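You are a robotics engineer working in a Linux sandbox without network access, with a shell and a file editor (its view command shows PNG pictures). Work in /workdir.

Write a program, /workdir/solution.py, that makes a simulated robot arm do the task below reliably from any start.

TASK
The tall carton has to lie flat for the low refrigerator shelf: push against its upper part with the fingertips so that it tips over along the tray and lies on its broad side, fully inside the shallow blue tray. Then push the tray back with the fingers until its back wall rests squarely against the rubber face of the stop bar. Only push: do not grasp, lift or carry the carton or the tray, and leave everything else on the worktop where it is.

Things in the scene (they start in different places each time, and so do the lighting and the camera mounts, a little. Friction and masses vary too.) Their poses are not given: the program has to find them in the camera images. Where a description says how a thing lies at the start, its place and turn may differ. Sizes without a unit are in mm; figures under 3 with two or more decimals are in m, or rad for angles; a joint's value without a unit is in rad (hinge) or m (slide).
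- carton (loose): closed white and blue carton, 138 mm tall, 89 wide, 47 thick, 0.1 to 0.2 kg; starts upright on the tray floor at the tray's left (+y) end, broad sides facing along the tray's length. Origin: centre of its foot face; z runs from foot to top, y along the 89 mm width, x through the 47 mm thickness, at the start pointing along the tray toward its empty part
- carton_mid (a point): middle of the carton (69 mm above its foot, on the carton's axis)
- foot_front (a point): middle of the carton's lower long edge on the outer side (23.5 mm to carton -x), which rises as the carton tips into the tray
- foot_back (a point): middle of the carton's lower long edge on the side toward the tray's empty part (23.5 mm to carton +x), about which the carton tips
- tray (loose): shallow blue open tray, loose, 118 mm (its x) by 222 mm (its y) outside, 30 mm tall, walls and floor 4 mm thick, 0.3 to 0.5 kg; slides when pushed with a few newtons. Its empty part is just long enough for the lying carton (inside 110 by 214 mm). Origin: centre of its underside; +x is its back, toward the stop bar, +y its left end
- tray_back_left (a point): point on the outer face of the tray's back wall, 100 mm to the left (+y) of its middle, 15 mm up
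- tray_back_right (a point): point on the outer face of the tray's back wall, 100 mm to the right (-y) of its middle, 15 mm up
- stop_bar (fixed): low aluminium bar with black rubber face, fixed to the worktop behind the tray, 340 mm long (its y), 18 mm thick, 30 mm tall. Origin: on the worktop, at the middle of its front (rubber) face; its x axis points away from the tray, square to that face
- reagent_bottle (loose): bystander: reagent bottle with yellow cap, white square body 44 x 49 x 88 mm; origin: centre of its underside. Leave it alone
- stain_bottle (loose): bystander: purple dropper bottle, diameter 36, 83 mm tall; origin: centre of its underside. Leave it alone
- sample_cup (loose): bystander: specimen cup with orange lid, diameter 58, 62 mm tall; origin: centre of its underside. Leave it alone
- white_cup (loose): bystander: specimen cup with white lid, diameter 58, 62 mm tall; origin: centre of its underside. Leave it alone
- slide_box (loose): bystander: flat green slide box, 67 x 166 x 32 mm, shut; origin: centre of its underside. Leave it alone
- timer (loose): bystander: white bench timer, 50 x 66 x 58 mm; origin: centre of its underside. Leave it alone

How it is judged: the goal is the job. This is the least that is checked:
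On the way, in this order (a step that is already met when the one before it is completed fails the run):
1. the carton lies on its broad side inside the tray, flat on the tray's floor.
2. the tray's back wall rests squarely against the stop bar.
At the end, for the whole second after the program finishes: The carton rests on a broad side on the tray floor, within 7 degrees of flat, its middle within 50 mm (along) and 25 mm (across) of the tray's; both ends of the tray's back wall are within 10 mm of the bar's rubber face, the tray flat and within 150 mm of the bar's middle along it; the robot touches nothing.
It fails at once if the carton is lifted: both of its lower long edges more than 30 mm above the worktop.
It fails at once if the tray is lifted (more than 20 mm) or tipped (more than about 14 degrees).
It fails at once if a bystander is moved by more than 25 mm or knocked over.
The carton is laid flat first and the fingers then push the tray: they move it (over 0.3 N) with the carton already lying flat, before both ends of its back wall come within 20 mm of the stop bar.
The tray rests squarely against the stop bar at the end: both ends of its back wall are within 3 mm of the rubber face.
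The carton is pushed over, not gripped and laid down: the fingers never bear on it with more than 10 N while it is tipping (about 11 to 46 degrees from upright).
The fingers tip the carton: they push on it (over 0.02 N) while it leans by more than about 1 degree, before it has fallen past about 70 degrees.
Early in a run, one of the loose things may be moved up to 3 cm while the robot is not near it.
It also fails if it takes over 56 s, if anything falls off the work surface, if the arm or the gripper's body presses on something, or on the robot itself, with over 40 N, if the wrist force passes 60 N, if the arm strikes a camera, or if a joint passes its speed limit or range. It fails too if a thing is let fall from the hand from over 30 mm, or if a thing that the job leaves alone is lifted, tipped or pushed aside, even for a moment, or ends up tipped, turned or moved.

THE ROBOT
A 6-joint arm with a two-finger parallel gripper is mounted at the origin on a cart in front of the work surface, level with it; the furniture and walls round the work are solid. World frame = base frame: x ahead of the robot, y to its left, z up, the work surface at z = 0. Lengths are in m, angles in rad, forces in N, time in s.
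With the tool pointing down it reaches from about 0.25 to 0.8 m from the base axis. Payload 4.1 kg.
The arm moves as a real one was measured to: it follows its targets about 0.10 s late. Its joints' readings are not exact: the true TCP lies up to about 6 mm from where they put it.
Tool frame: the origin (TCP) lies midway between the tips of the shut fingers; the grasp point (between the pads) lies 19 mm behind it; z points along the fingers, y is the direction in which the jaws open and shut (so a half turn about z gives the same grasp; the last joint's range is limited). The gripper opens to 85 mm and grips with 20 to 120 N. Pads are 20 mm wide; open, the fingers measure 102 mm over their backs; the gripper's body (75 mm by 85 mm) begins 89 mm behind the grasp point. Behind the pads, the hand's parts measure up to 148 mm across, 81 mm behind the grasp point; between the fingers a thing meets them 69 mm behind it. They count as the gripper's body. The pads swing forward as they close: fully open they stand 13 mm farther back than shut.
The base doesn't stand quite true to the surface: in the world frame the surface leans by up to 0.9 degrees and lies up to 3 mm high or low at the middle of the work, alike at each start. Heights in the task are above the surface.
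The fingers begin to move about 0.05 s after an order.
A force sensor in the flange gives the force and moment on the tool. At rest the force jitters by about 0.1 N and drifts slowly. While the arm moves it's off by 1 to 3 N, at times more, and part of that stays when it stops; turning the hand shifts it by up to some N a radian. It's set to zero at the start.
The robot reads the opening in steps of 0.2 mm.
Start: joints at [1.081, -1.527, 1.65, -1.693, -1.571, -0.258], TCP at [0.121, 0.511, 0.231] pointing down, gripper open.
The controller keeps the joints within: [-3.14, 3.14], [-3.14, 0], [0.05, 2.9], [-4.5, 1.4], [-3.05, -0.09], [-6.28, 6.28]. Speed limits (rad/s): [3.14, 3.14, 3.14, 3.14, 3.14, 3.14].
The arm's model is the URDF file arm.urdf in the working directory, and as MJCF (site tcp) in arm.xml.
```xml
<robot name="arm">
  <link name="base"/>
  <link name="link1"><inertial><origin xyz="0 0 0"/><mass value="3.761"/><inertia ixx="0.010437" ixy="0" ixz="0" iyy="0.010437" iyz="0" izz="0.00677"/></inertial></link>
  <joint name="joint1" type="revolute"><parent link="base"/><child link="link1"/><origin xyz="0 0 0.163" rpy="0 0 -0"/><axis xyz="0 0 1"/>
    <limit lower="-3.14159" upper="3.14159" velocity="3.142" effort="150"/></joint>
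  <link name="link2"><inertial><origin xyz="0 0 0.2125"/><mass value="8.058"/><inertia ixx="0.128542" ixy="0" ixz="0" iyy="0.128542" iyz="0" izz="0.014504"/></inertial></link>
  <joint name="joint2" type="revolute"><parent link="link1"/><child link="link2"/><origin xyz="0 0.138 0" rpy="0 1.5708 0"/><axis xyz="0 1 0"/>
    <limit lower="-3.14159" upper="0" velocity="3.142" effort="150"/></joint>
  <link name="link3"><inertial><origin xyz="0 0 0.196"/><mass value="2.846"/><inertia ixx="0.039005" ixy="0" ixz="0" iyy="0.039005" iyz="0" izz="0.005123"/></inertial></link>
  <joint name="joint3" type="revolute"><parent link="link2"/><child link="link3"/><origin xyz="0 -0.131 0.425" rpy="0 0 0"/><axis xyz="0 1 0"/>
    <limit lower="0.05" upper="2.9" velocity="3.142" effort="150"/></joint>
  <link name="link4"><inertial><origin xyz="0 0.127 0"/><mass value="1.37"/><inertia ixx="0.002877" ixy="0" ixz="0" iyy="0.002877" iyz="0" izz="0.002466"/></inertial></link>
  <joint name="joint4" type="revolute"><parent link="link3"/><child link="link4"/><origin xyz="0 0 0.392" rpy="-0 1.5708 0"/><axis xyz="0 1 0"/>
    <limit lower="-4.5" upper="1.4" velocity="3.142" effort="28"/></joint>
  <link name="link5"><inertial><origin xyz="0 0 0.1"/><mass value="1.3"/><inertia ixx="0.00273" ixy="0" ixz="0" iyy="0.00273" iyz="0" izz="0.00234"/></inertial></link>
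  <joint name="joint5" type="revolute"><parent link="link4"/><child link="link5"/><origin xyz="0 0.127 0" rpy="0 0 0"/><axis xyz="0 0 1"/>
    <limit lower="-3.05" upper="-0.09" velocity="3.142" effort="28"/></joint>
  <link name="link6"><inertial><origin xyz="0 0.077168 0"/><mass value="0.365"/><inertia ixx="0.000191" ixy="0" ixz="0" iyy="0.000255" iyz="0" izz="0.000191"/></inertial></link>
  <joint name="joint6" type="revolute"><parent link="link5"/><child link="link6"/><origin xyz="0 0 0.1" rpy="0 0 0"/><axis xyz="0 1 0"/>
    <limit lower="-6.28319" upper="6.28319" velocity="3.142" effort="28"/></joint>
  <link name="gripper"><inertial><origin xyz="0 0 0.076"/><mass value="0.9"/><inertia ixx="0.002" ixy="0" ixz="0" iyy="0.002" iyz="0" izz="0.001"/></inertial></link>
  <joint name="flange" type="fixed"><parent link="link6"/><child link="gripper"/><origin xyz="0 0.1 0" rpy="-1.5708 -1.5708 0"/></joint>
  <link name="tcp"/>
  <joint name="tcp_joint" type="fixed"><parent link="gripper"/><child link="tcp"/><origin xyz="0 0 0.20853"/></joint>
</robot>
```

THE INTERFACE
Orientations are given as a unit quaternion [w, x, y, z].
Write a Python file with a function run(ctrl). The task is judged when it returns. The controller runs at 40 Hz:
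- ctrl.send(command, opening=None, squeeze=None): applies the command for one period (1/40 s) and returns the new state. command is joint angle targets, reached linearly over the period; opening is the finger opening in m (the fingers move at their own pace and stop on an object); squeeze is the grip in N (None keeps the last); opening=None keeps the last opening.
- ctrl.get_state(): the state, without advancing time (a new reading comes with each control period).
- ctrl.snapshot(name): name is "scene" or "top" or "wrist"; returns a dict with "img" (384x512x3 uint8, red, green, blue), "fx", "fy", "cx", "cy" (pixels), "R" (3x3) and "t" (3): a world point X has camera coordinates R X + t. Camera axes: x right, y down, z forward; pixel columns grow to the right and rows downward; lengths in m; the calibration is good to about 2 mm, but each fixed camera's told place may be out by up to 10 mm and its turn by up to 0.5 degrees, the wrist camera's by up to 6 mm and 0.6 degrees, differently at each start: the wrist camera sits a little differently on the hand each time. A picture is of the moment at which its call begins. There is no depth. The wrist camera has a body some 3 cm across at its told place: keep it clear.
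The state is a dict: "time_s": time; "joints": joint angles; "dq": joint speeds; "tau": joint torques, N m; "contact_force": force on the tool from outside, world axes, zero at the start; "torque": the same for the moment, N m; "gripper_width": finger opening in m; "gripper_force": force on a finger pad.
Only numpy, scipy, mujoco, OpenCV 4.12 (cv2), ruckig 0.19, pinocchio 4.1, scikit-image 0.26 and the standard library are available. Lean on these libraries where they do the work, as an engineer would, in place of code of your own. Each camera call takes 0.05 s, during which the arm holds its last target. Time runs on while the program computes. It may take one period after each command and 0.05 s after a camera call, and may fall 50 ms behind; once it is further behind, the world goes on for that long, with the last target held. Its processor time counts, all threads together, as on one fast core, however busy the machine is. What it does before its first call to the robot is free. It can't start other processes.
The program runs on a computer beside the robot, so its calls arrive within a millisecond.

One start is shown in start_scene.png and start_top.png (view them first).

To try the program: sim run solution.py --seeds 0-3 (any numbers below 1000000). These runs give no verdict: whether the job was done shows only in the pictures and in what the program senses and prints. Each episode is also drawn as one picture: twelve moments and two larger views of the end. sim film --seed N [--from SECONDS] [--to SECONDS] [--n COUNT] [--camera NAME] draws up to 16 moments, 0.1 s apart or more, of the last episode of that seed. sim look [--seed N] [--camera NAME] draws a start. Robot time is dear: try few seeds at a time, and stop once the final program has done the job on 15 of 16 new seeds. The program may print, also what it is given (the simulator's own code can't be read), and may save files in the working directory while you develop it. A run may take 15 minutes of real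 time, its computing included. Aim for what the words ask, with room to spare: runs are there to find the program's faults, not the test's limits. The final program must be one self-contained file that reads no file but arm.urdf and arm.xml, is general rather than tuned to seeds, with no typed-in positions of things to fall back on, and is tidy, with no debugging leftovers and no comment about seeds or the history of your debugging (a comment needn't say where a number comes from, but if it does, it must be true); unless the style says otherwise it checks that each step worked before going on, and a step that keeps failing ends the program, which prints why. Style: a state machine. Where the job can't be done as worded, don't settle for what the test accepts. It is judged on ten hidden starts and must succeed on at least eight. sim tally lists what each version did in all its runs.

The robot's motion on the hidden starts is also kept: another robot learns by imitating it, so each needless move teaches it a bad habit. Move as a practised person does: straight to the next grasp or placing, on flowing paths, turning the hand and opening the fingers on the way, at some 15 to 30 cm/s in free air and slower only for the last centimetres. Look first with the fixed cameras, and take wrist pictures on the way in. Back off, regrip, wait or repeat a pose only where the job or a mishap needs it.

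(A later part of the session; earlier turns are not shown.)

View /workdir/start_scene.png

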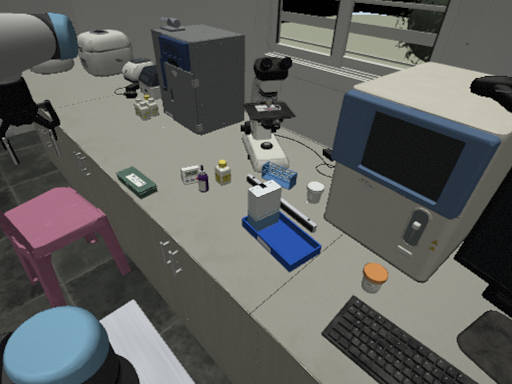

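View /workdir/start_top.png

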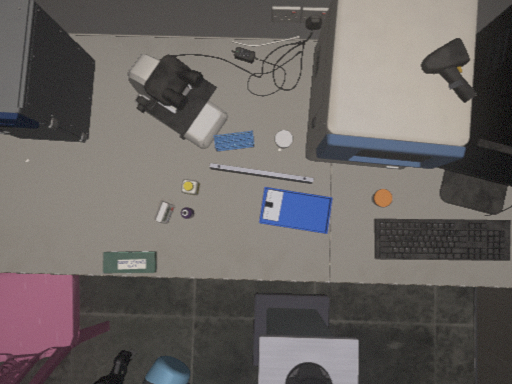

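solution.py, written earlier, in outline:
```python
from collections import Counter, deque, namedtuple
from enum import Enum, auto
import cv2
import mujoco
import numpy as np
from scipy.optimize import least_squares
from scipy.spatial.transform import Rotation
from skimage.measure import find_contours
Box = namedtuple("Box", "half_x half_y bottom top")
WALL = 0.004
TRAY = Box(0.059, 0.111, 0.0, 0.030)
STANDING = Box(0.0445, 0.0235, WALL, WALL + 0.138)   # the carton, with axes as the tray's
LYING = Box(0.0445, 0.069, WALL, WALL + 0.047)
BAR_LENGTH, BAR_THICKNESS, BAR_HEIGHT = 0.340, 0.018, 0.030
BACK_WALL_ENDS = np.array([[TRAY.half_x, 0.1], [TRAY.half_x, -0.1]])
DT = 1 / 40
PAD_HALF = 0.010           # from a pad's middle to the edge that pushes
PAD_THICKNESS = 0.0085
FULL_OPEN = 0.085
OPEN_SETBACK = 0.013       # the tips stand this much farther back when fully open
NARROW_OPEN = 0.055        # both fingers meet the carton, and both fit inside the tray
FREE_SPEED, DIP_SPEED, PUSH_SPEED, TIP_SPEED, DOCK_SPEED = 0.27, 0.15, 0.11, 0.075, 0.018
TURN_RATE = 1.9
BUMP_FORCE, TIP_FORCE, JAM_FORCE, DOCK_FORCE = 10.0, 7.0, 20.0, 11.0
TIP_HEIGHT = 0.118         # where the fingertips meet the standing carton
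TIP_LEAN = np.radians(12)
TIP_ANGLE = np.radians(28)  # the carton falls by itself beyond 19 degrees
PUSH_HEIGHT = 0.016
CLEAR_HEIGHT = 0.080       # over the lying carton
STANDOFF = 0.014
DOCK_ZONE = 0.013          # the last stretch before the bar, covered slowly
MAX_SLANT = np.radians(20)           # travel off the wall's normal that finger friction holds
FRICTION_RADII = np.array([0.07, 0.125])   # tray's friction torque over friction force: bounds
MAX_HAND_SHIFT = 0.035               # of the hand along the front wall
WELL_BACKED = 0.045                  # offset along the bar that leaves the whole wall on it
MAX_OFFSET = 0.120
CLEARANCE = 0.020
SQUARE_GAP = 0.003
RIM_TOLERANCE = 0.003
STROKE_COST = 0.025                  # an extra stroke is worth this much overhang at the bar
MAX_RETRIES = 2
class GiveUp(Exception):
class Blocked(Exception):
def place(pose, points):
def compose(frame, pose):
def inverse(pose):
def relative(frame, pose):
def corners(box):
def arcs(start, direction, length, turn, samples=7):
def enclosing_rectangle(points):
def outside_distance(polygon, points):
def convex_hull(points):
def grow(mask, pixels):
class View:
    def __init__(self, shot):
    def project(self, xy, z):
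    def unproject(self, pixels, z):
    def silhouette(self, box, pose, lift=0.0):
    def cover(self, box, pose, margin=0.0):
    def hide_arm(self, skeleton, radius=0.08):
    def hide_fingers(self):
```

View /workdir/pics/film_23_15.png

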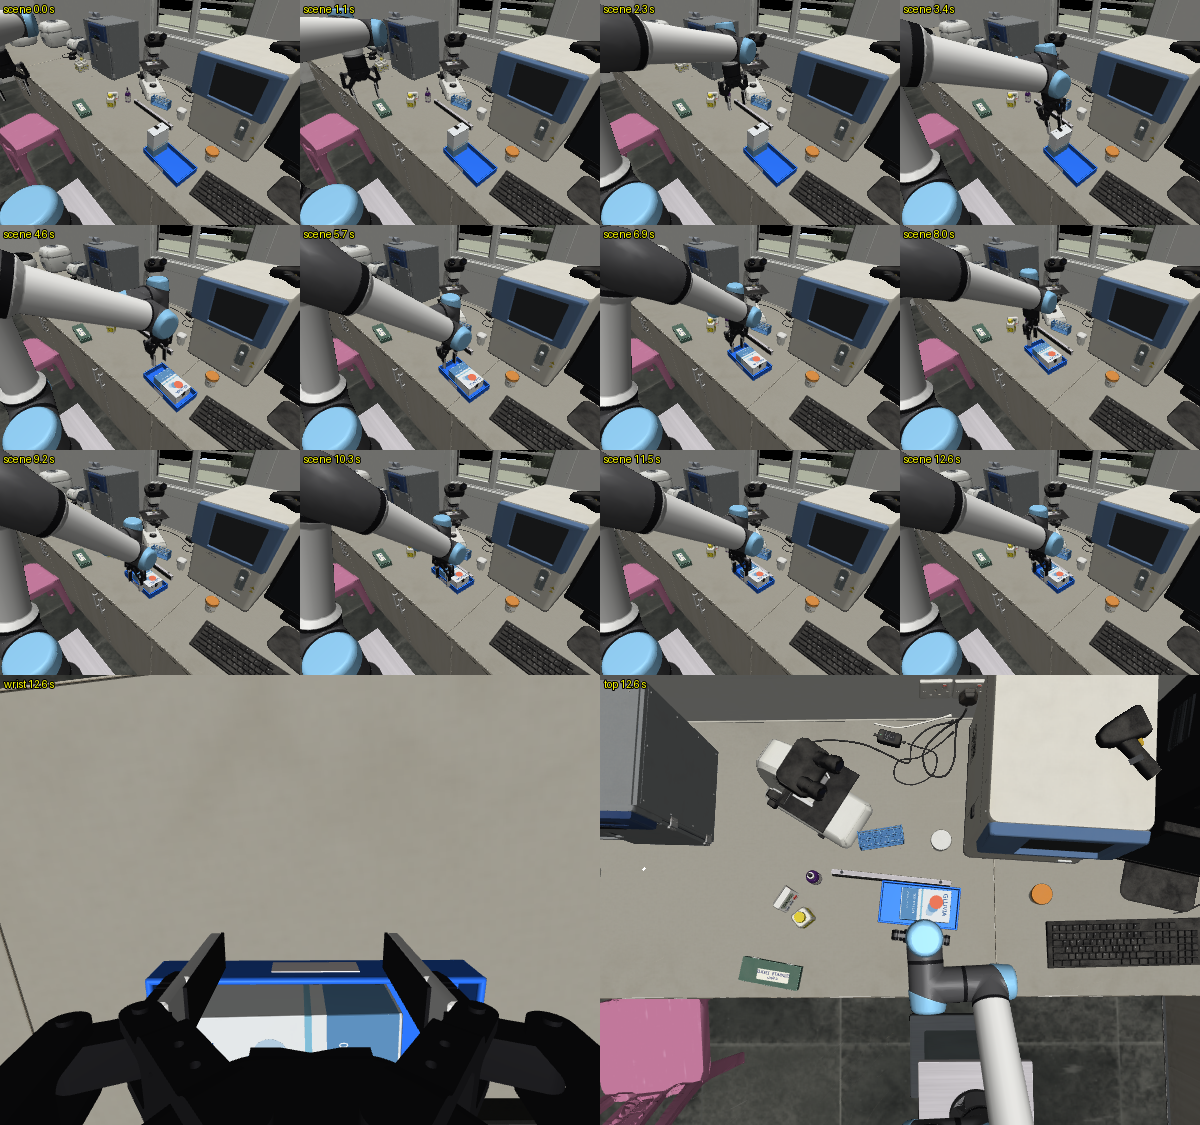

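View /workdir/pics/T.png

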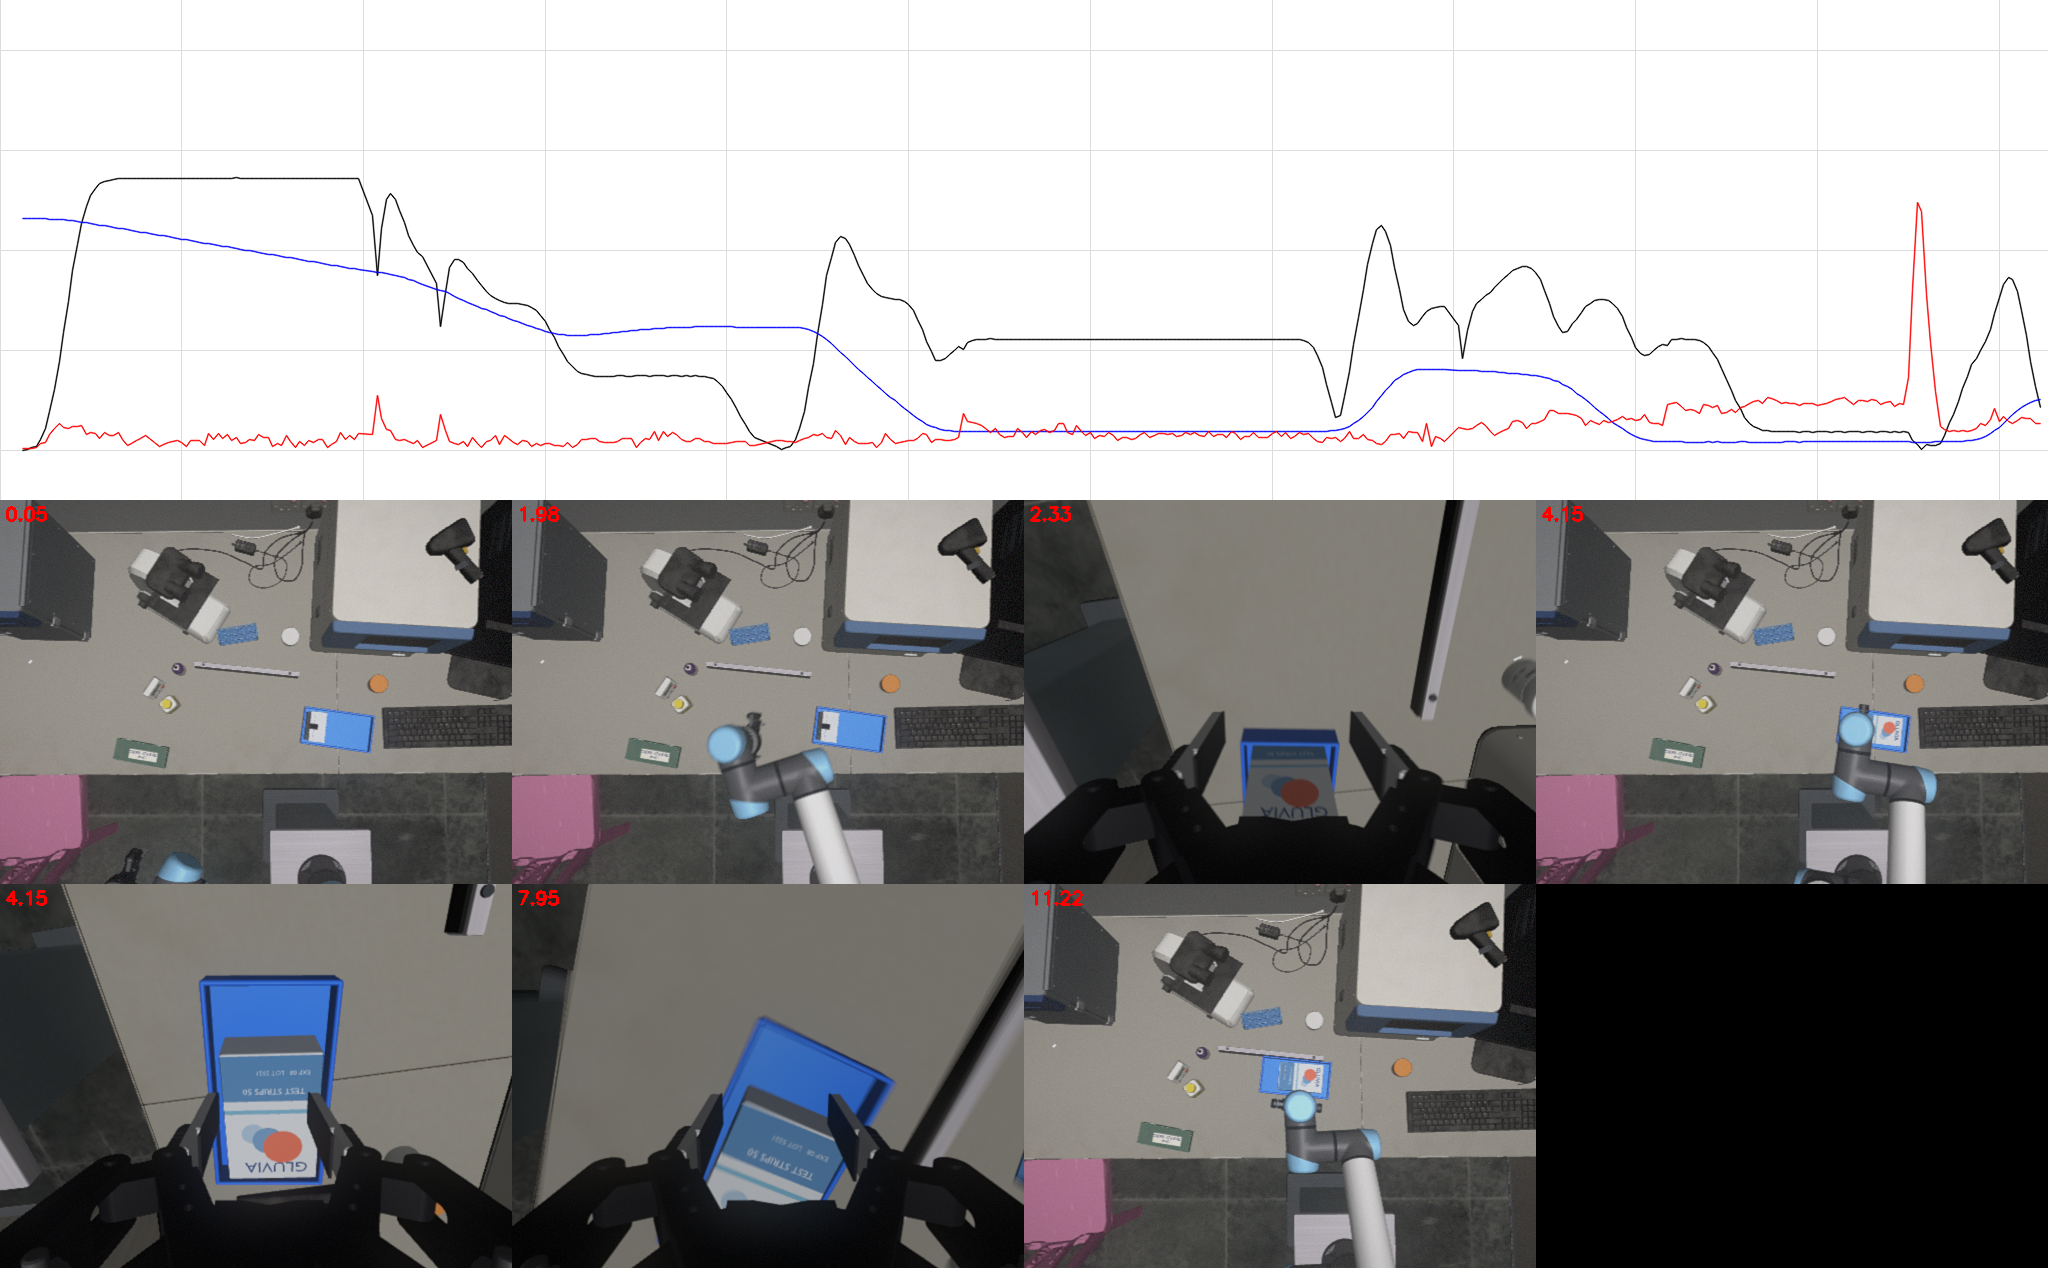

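```bash
cd /workdir; cat > dev/t2.py <<'E'
import sys,pickle,glob,time,numpy as np,cv2
sys.path.insert(0,'.');from solution import *
m=mujoco.MjModel.from_xml_path("arm.xml");D=mujoco.MjData(m)
def top(s):
    v=View(s[2]);D.qpos[:]=s[1]["joints"];mujoco.mj_kinematics(m,D);v.hide_arm(np.vstack([D.xpos[2:],D.site_xpos[0]]));return v
A=[]
for f in sorted(glob.glob("data/h_*"),key=lambda f:-__import__("os").path.getmtime(f))[:16]:
    sn,log,ev=pickle.load(open(f,"rb"));e=ev[0];C=Clutter(e[6]);C.update(top(sn[0]),e[2],STANDING,e[3])
    e=[e for e in ev if e[0]=="check_carton"][0];v=top(sn[3]);C.update(v,relative(e[4],e[2]),LYING,e[3])
    im=cv2.resize(v.image,None,fx=2,fy=2,interpolation=cv2.INTER_CUBIC)[...,::-1].copy()
    im[cv2.resize(v.hidden.astype(np.uint8),None,fx=2,fy=2)>0,1]//=2
    for x,y in (v.project(place(C.bar,C.cells[C.taken.ravel()]),0)*2).astype(int):
        if 0<=y<767 and 0<=x<1023: im[y:y+2,x:x+2]=(0,0,255)
    A.append(im[240:600,300:800])
while len(A)%4:A.append(A[0]*0)
cv2.imwrite("pics/T.png",np.vstack([np.hstack(A[i:i+4]) for i in range(0,len(A),4)]))
E
python3 dev/t2.py
```

View /workdir/pics/T.png

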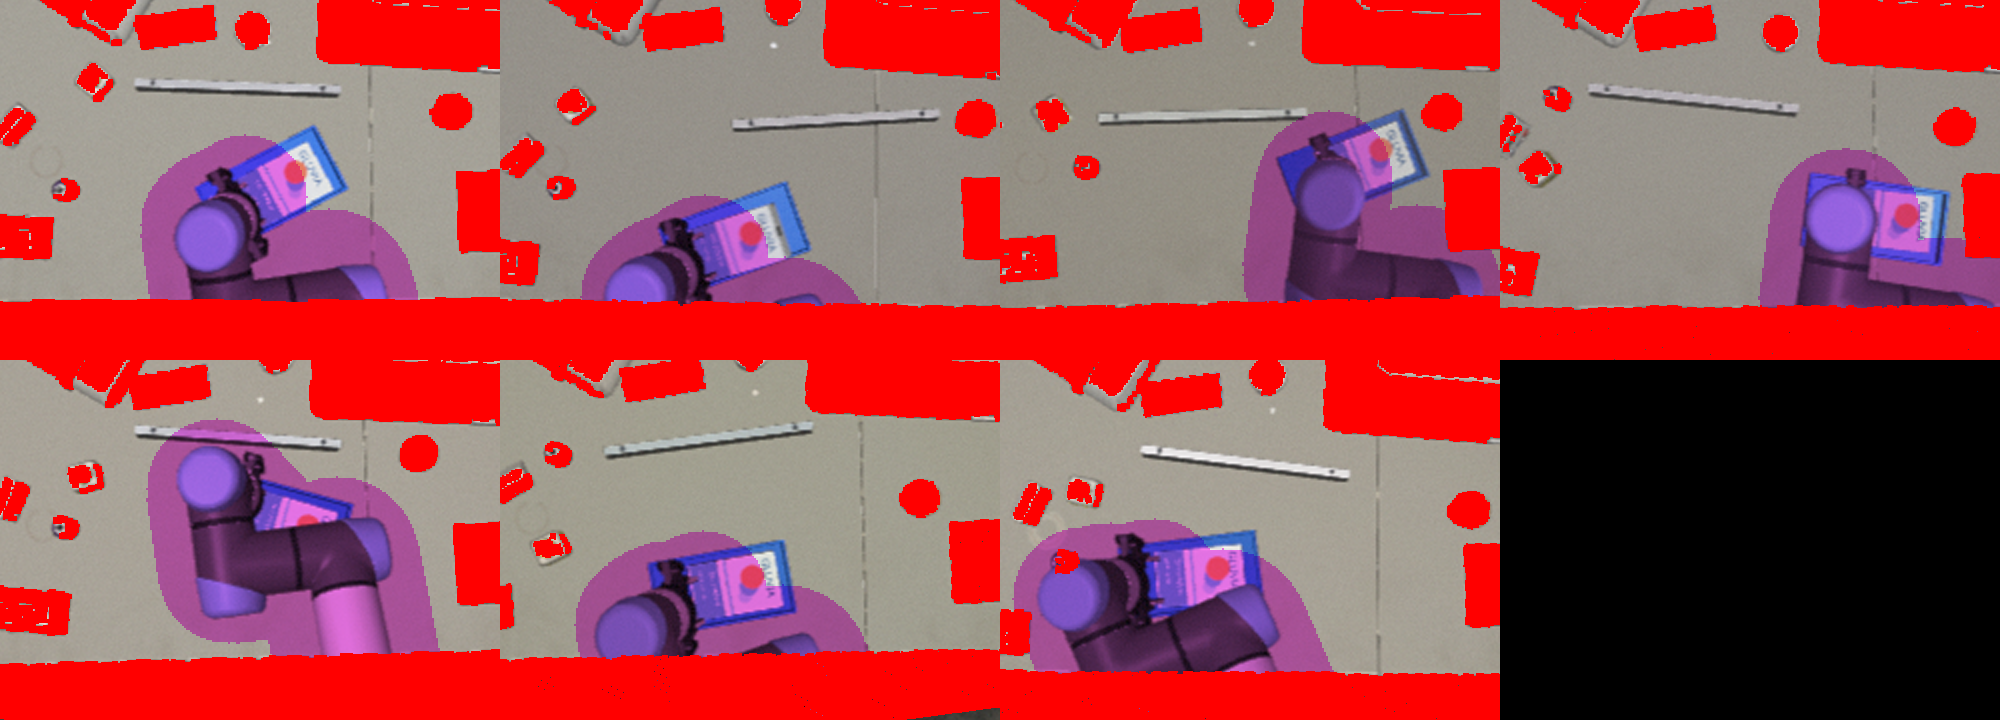

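```bash
cd /workdir; cat > dev/t3.py <<'E'
exec(open('dev/t2.py').read().split("A=[]")[0])
np.set_printoptions(precision=3,suppress=True,linewidth=200)
sn,log,ev=pickle.load(open("data/h_214977.pkl","rb"));e=ev[0];C=Clutter(e[6]);C.update(top(sn[0]),e[2],STANDING,e[3])
for y in np.arange(-.1,.01,.02):
    c,p,s=home_strokes(np.array([[-.113,y,-.01]]),C,np.linspace(-1,1,21)*MAX_SLANT);print(y,c,p[0,-1],s,C.room(place(p[0],TRAY_RIM)).min())
P=C.cells[C.taken.ravel()];print(P[(abs(P[:,0])<.1)&(abs(P[:,1])<.18)])
E
python3 dev/t3.py
```

```text
-0.1 [-0.435] [-0.064 -0.086  0.   ] [-0.019] 0.10027501
-0.08 [-0.436] [-0.064 -0.084  0.   ] [0.002] 0.0995166
-0.06 [-0.429] [-0.064 -0.062  0.   ] [-0.] 0.094545
-0.039999999999999994 [-0.418] [-0.064 -0.056  0.   ] [0.017] 0.0925437
-0.01999999999999999 [-0.407] [-0.064 -0.038  0.   ] [0.019] 0.088814996
1.3877787807814457e-17 [-0.408] [-0.064 -0.002  0.   ] [-0.] 0.0880566
[[0.081 0.09 ]
 [0.081 0.093]
 [0.081 0.096]
 [0.084 0.081]
 [0.084 0.084]
 [0.084 0.087]
 [0.084 0.09 ]
 [0.084 0.093]
 [0.084 0.096]
 [0.087 0.063]
 [0.087 0.066]
 [0.087 0.069]
 [0.087 0.072]
 [0.087 0.075]
 [0.087 0.078]
 [0.087 0.081]
 [0.087 0.084]
 [0.087 0.087]
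 [0.087 0.09 ]
 [0.087 0.093]
 [0.087 0.096]
 [0.087 0.099]
 [0.09  0.063]
 [0.09  0.066]
 [0.09  0.069]
 [0.09  0.072]
 [0.09  0.075]
 [0.09  0.078]
 [0.09  0.081]
 [0.09  0.084]
 [0.09  0.087]
 [0.09  0.09 ]
 [0.09  0.093]
 [0.09  0.096]
 [0.09  0.099]
 [0.093 0.039]
 [0.093 0.042]
 [0.093 0.045]
 [0.093 0.048]
 [0.093 0.051]
 [0.093 0.054]
 [0.093 0.057]
 [0.093 0.06 ]
 [0.093 0.063]
 [0.093 0.066]
 [0.093 0.069]
 [0.093 0.072]
 [0.093 0.075]
 [0.093 0.078]
 [0.093 0.081]
 [0.093 0.084]
 [0.093 0.087]
 [0.093 0.09 ]
 [0.093 0.093]
 [0.093 0.096]
 [0.093 0.099]
 [0.096 0.039]
 [0.096 0.042]
 [0.096 0.045]
 [0.096 0.048]
 [0.096 0.051]
 [0.096 0.054]
 [0.096 0.057]
 [0.096 0.06 ]
 [0.096 0.063]
 [0.096 0.066]
 [0.096 0.069]
 [0.096 0.072]
 [0.096 0.075]
 [0.096 0.078]
 [0.096 0.081]
 [0.096 0.084]
 [0.096 0.087]
 [0.096 0.09 ]
 [0.096 0.093]
 [0.096 0.096]
 [0.096 0.099]
 [0.096 0.102]
 [0.099 0.021]
 [0.099 0.024]
 [0.099 0.027]
 [0.099 0.03 ]
 [0.099 0.033]
 [0.099 0.036]
 [0.099 0.039]
 [0.099 0.042]
 [0.099 0.045]
 [0.099 0.048]
 [0.099 0.051]
 [0.099 0.054]
 [0.099 0.057]
 [0.099 0.06 ]
 [0.099 0.063]
 [0.099 0.066]
 [0.099 0.069]
 [0.099 0.072]
 [0.099 0.075]
 [0.099 0.078]
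 [0.099 0.081]
 [0.099 0.084]
 [0.099 0.087]
 [0.099 0.09 ]
 [0.099 0.093]
 [0.099 0.096]
 [0.099 0.099]
 [0.099 0.102]]
```

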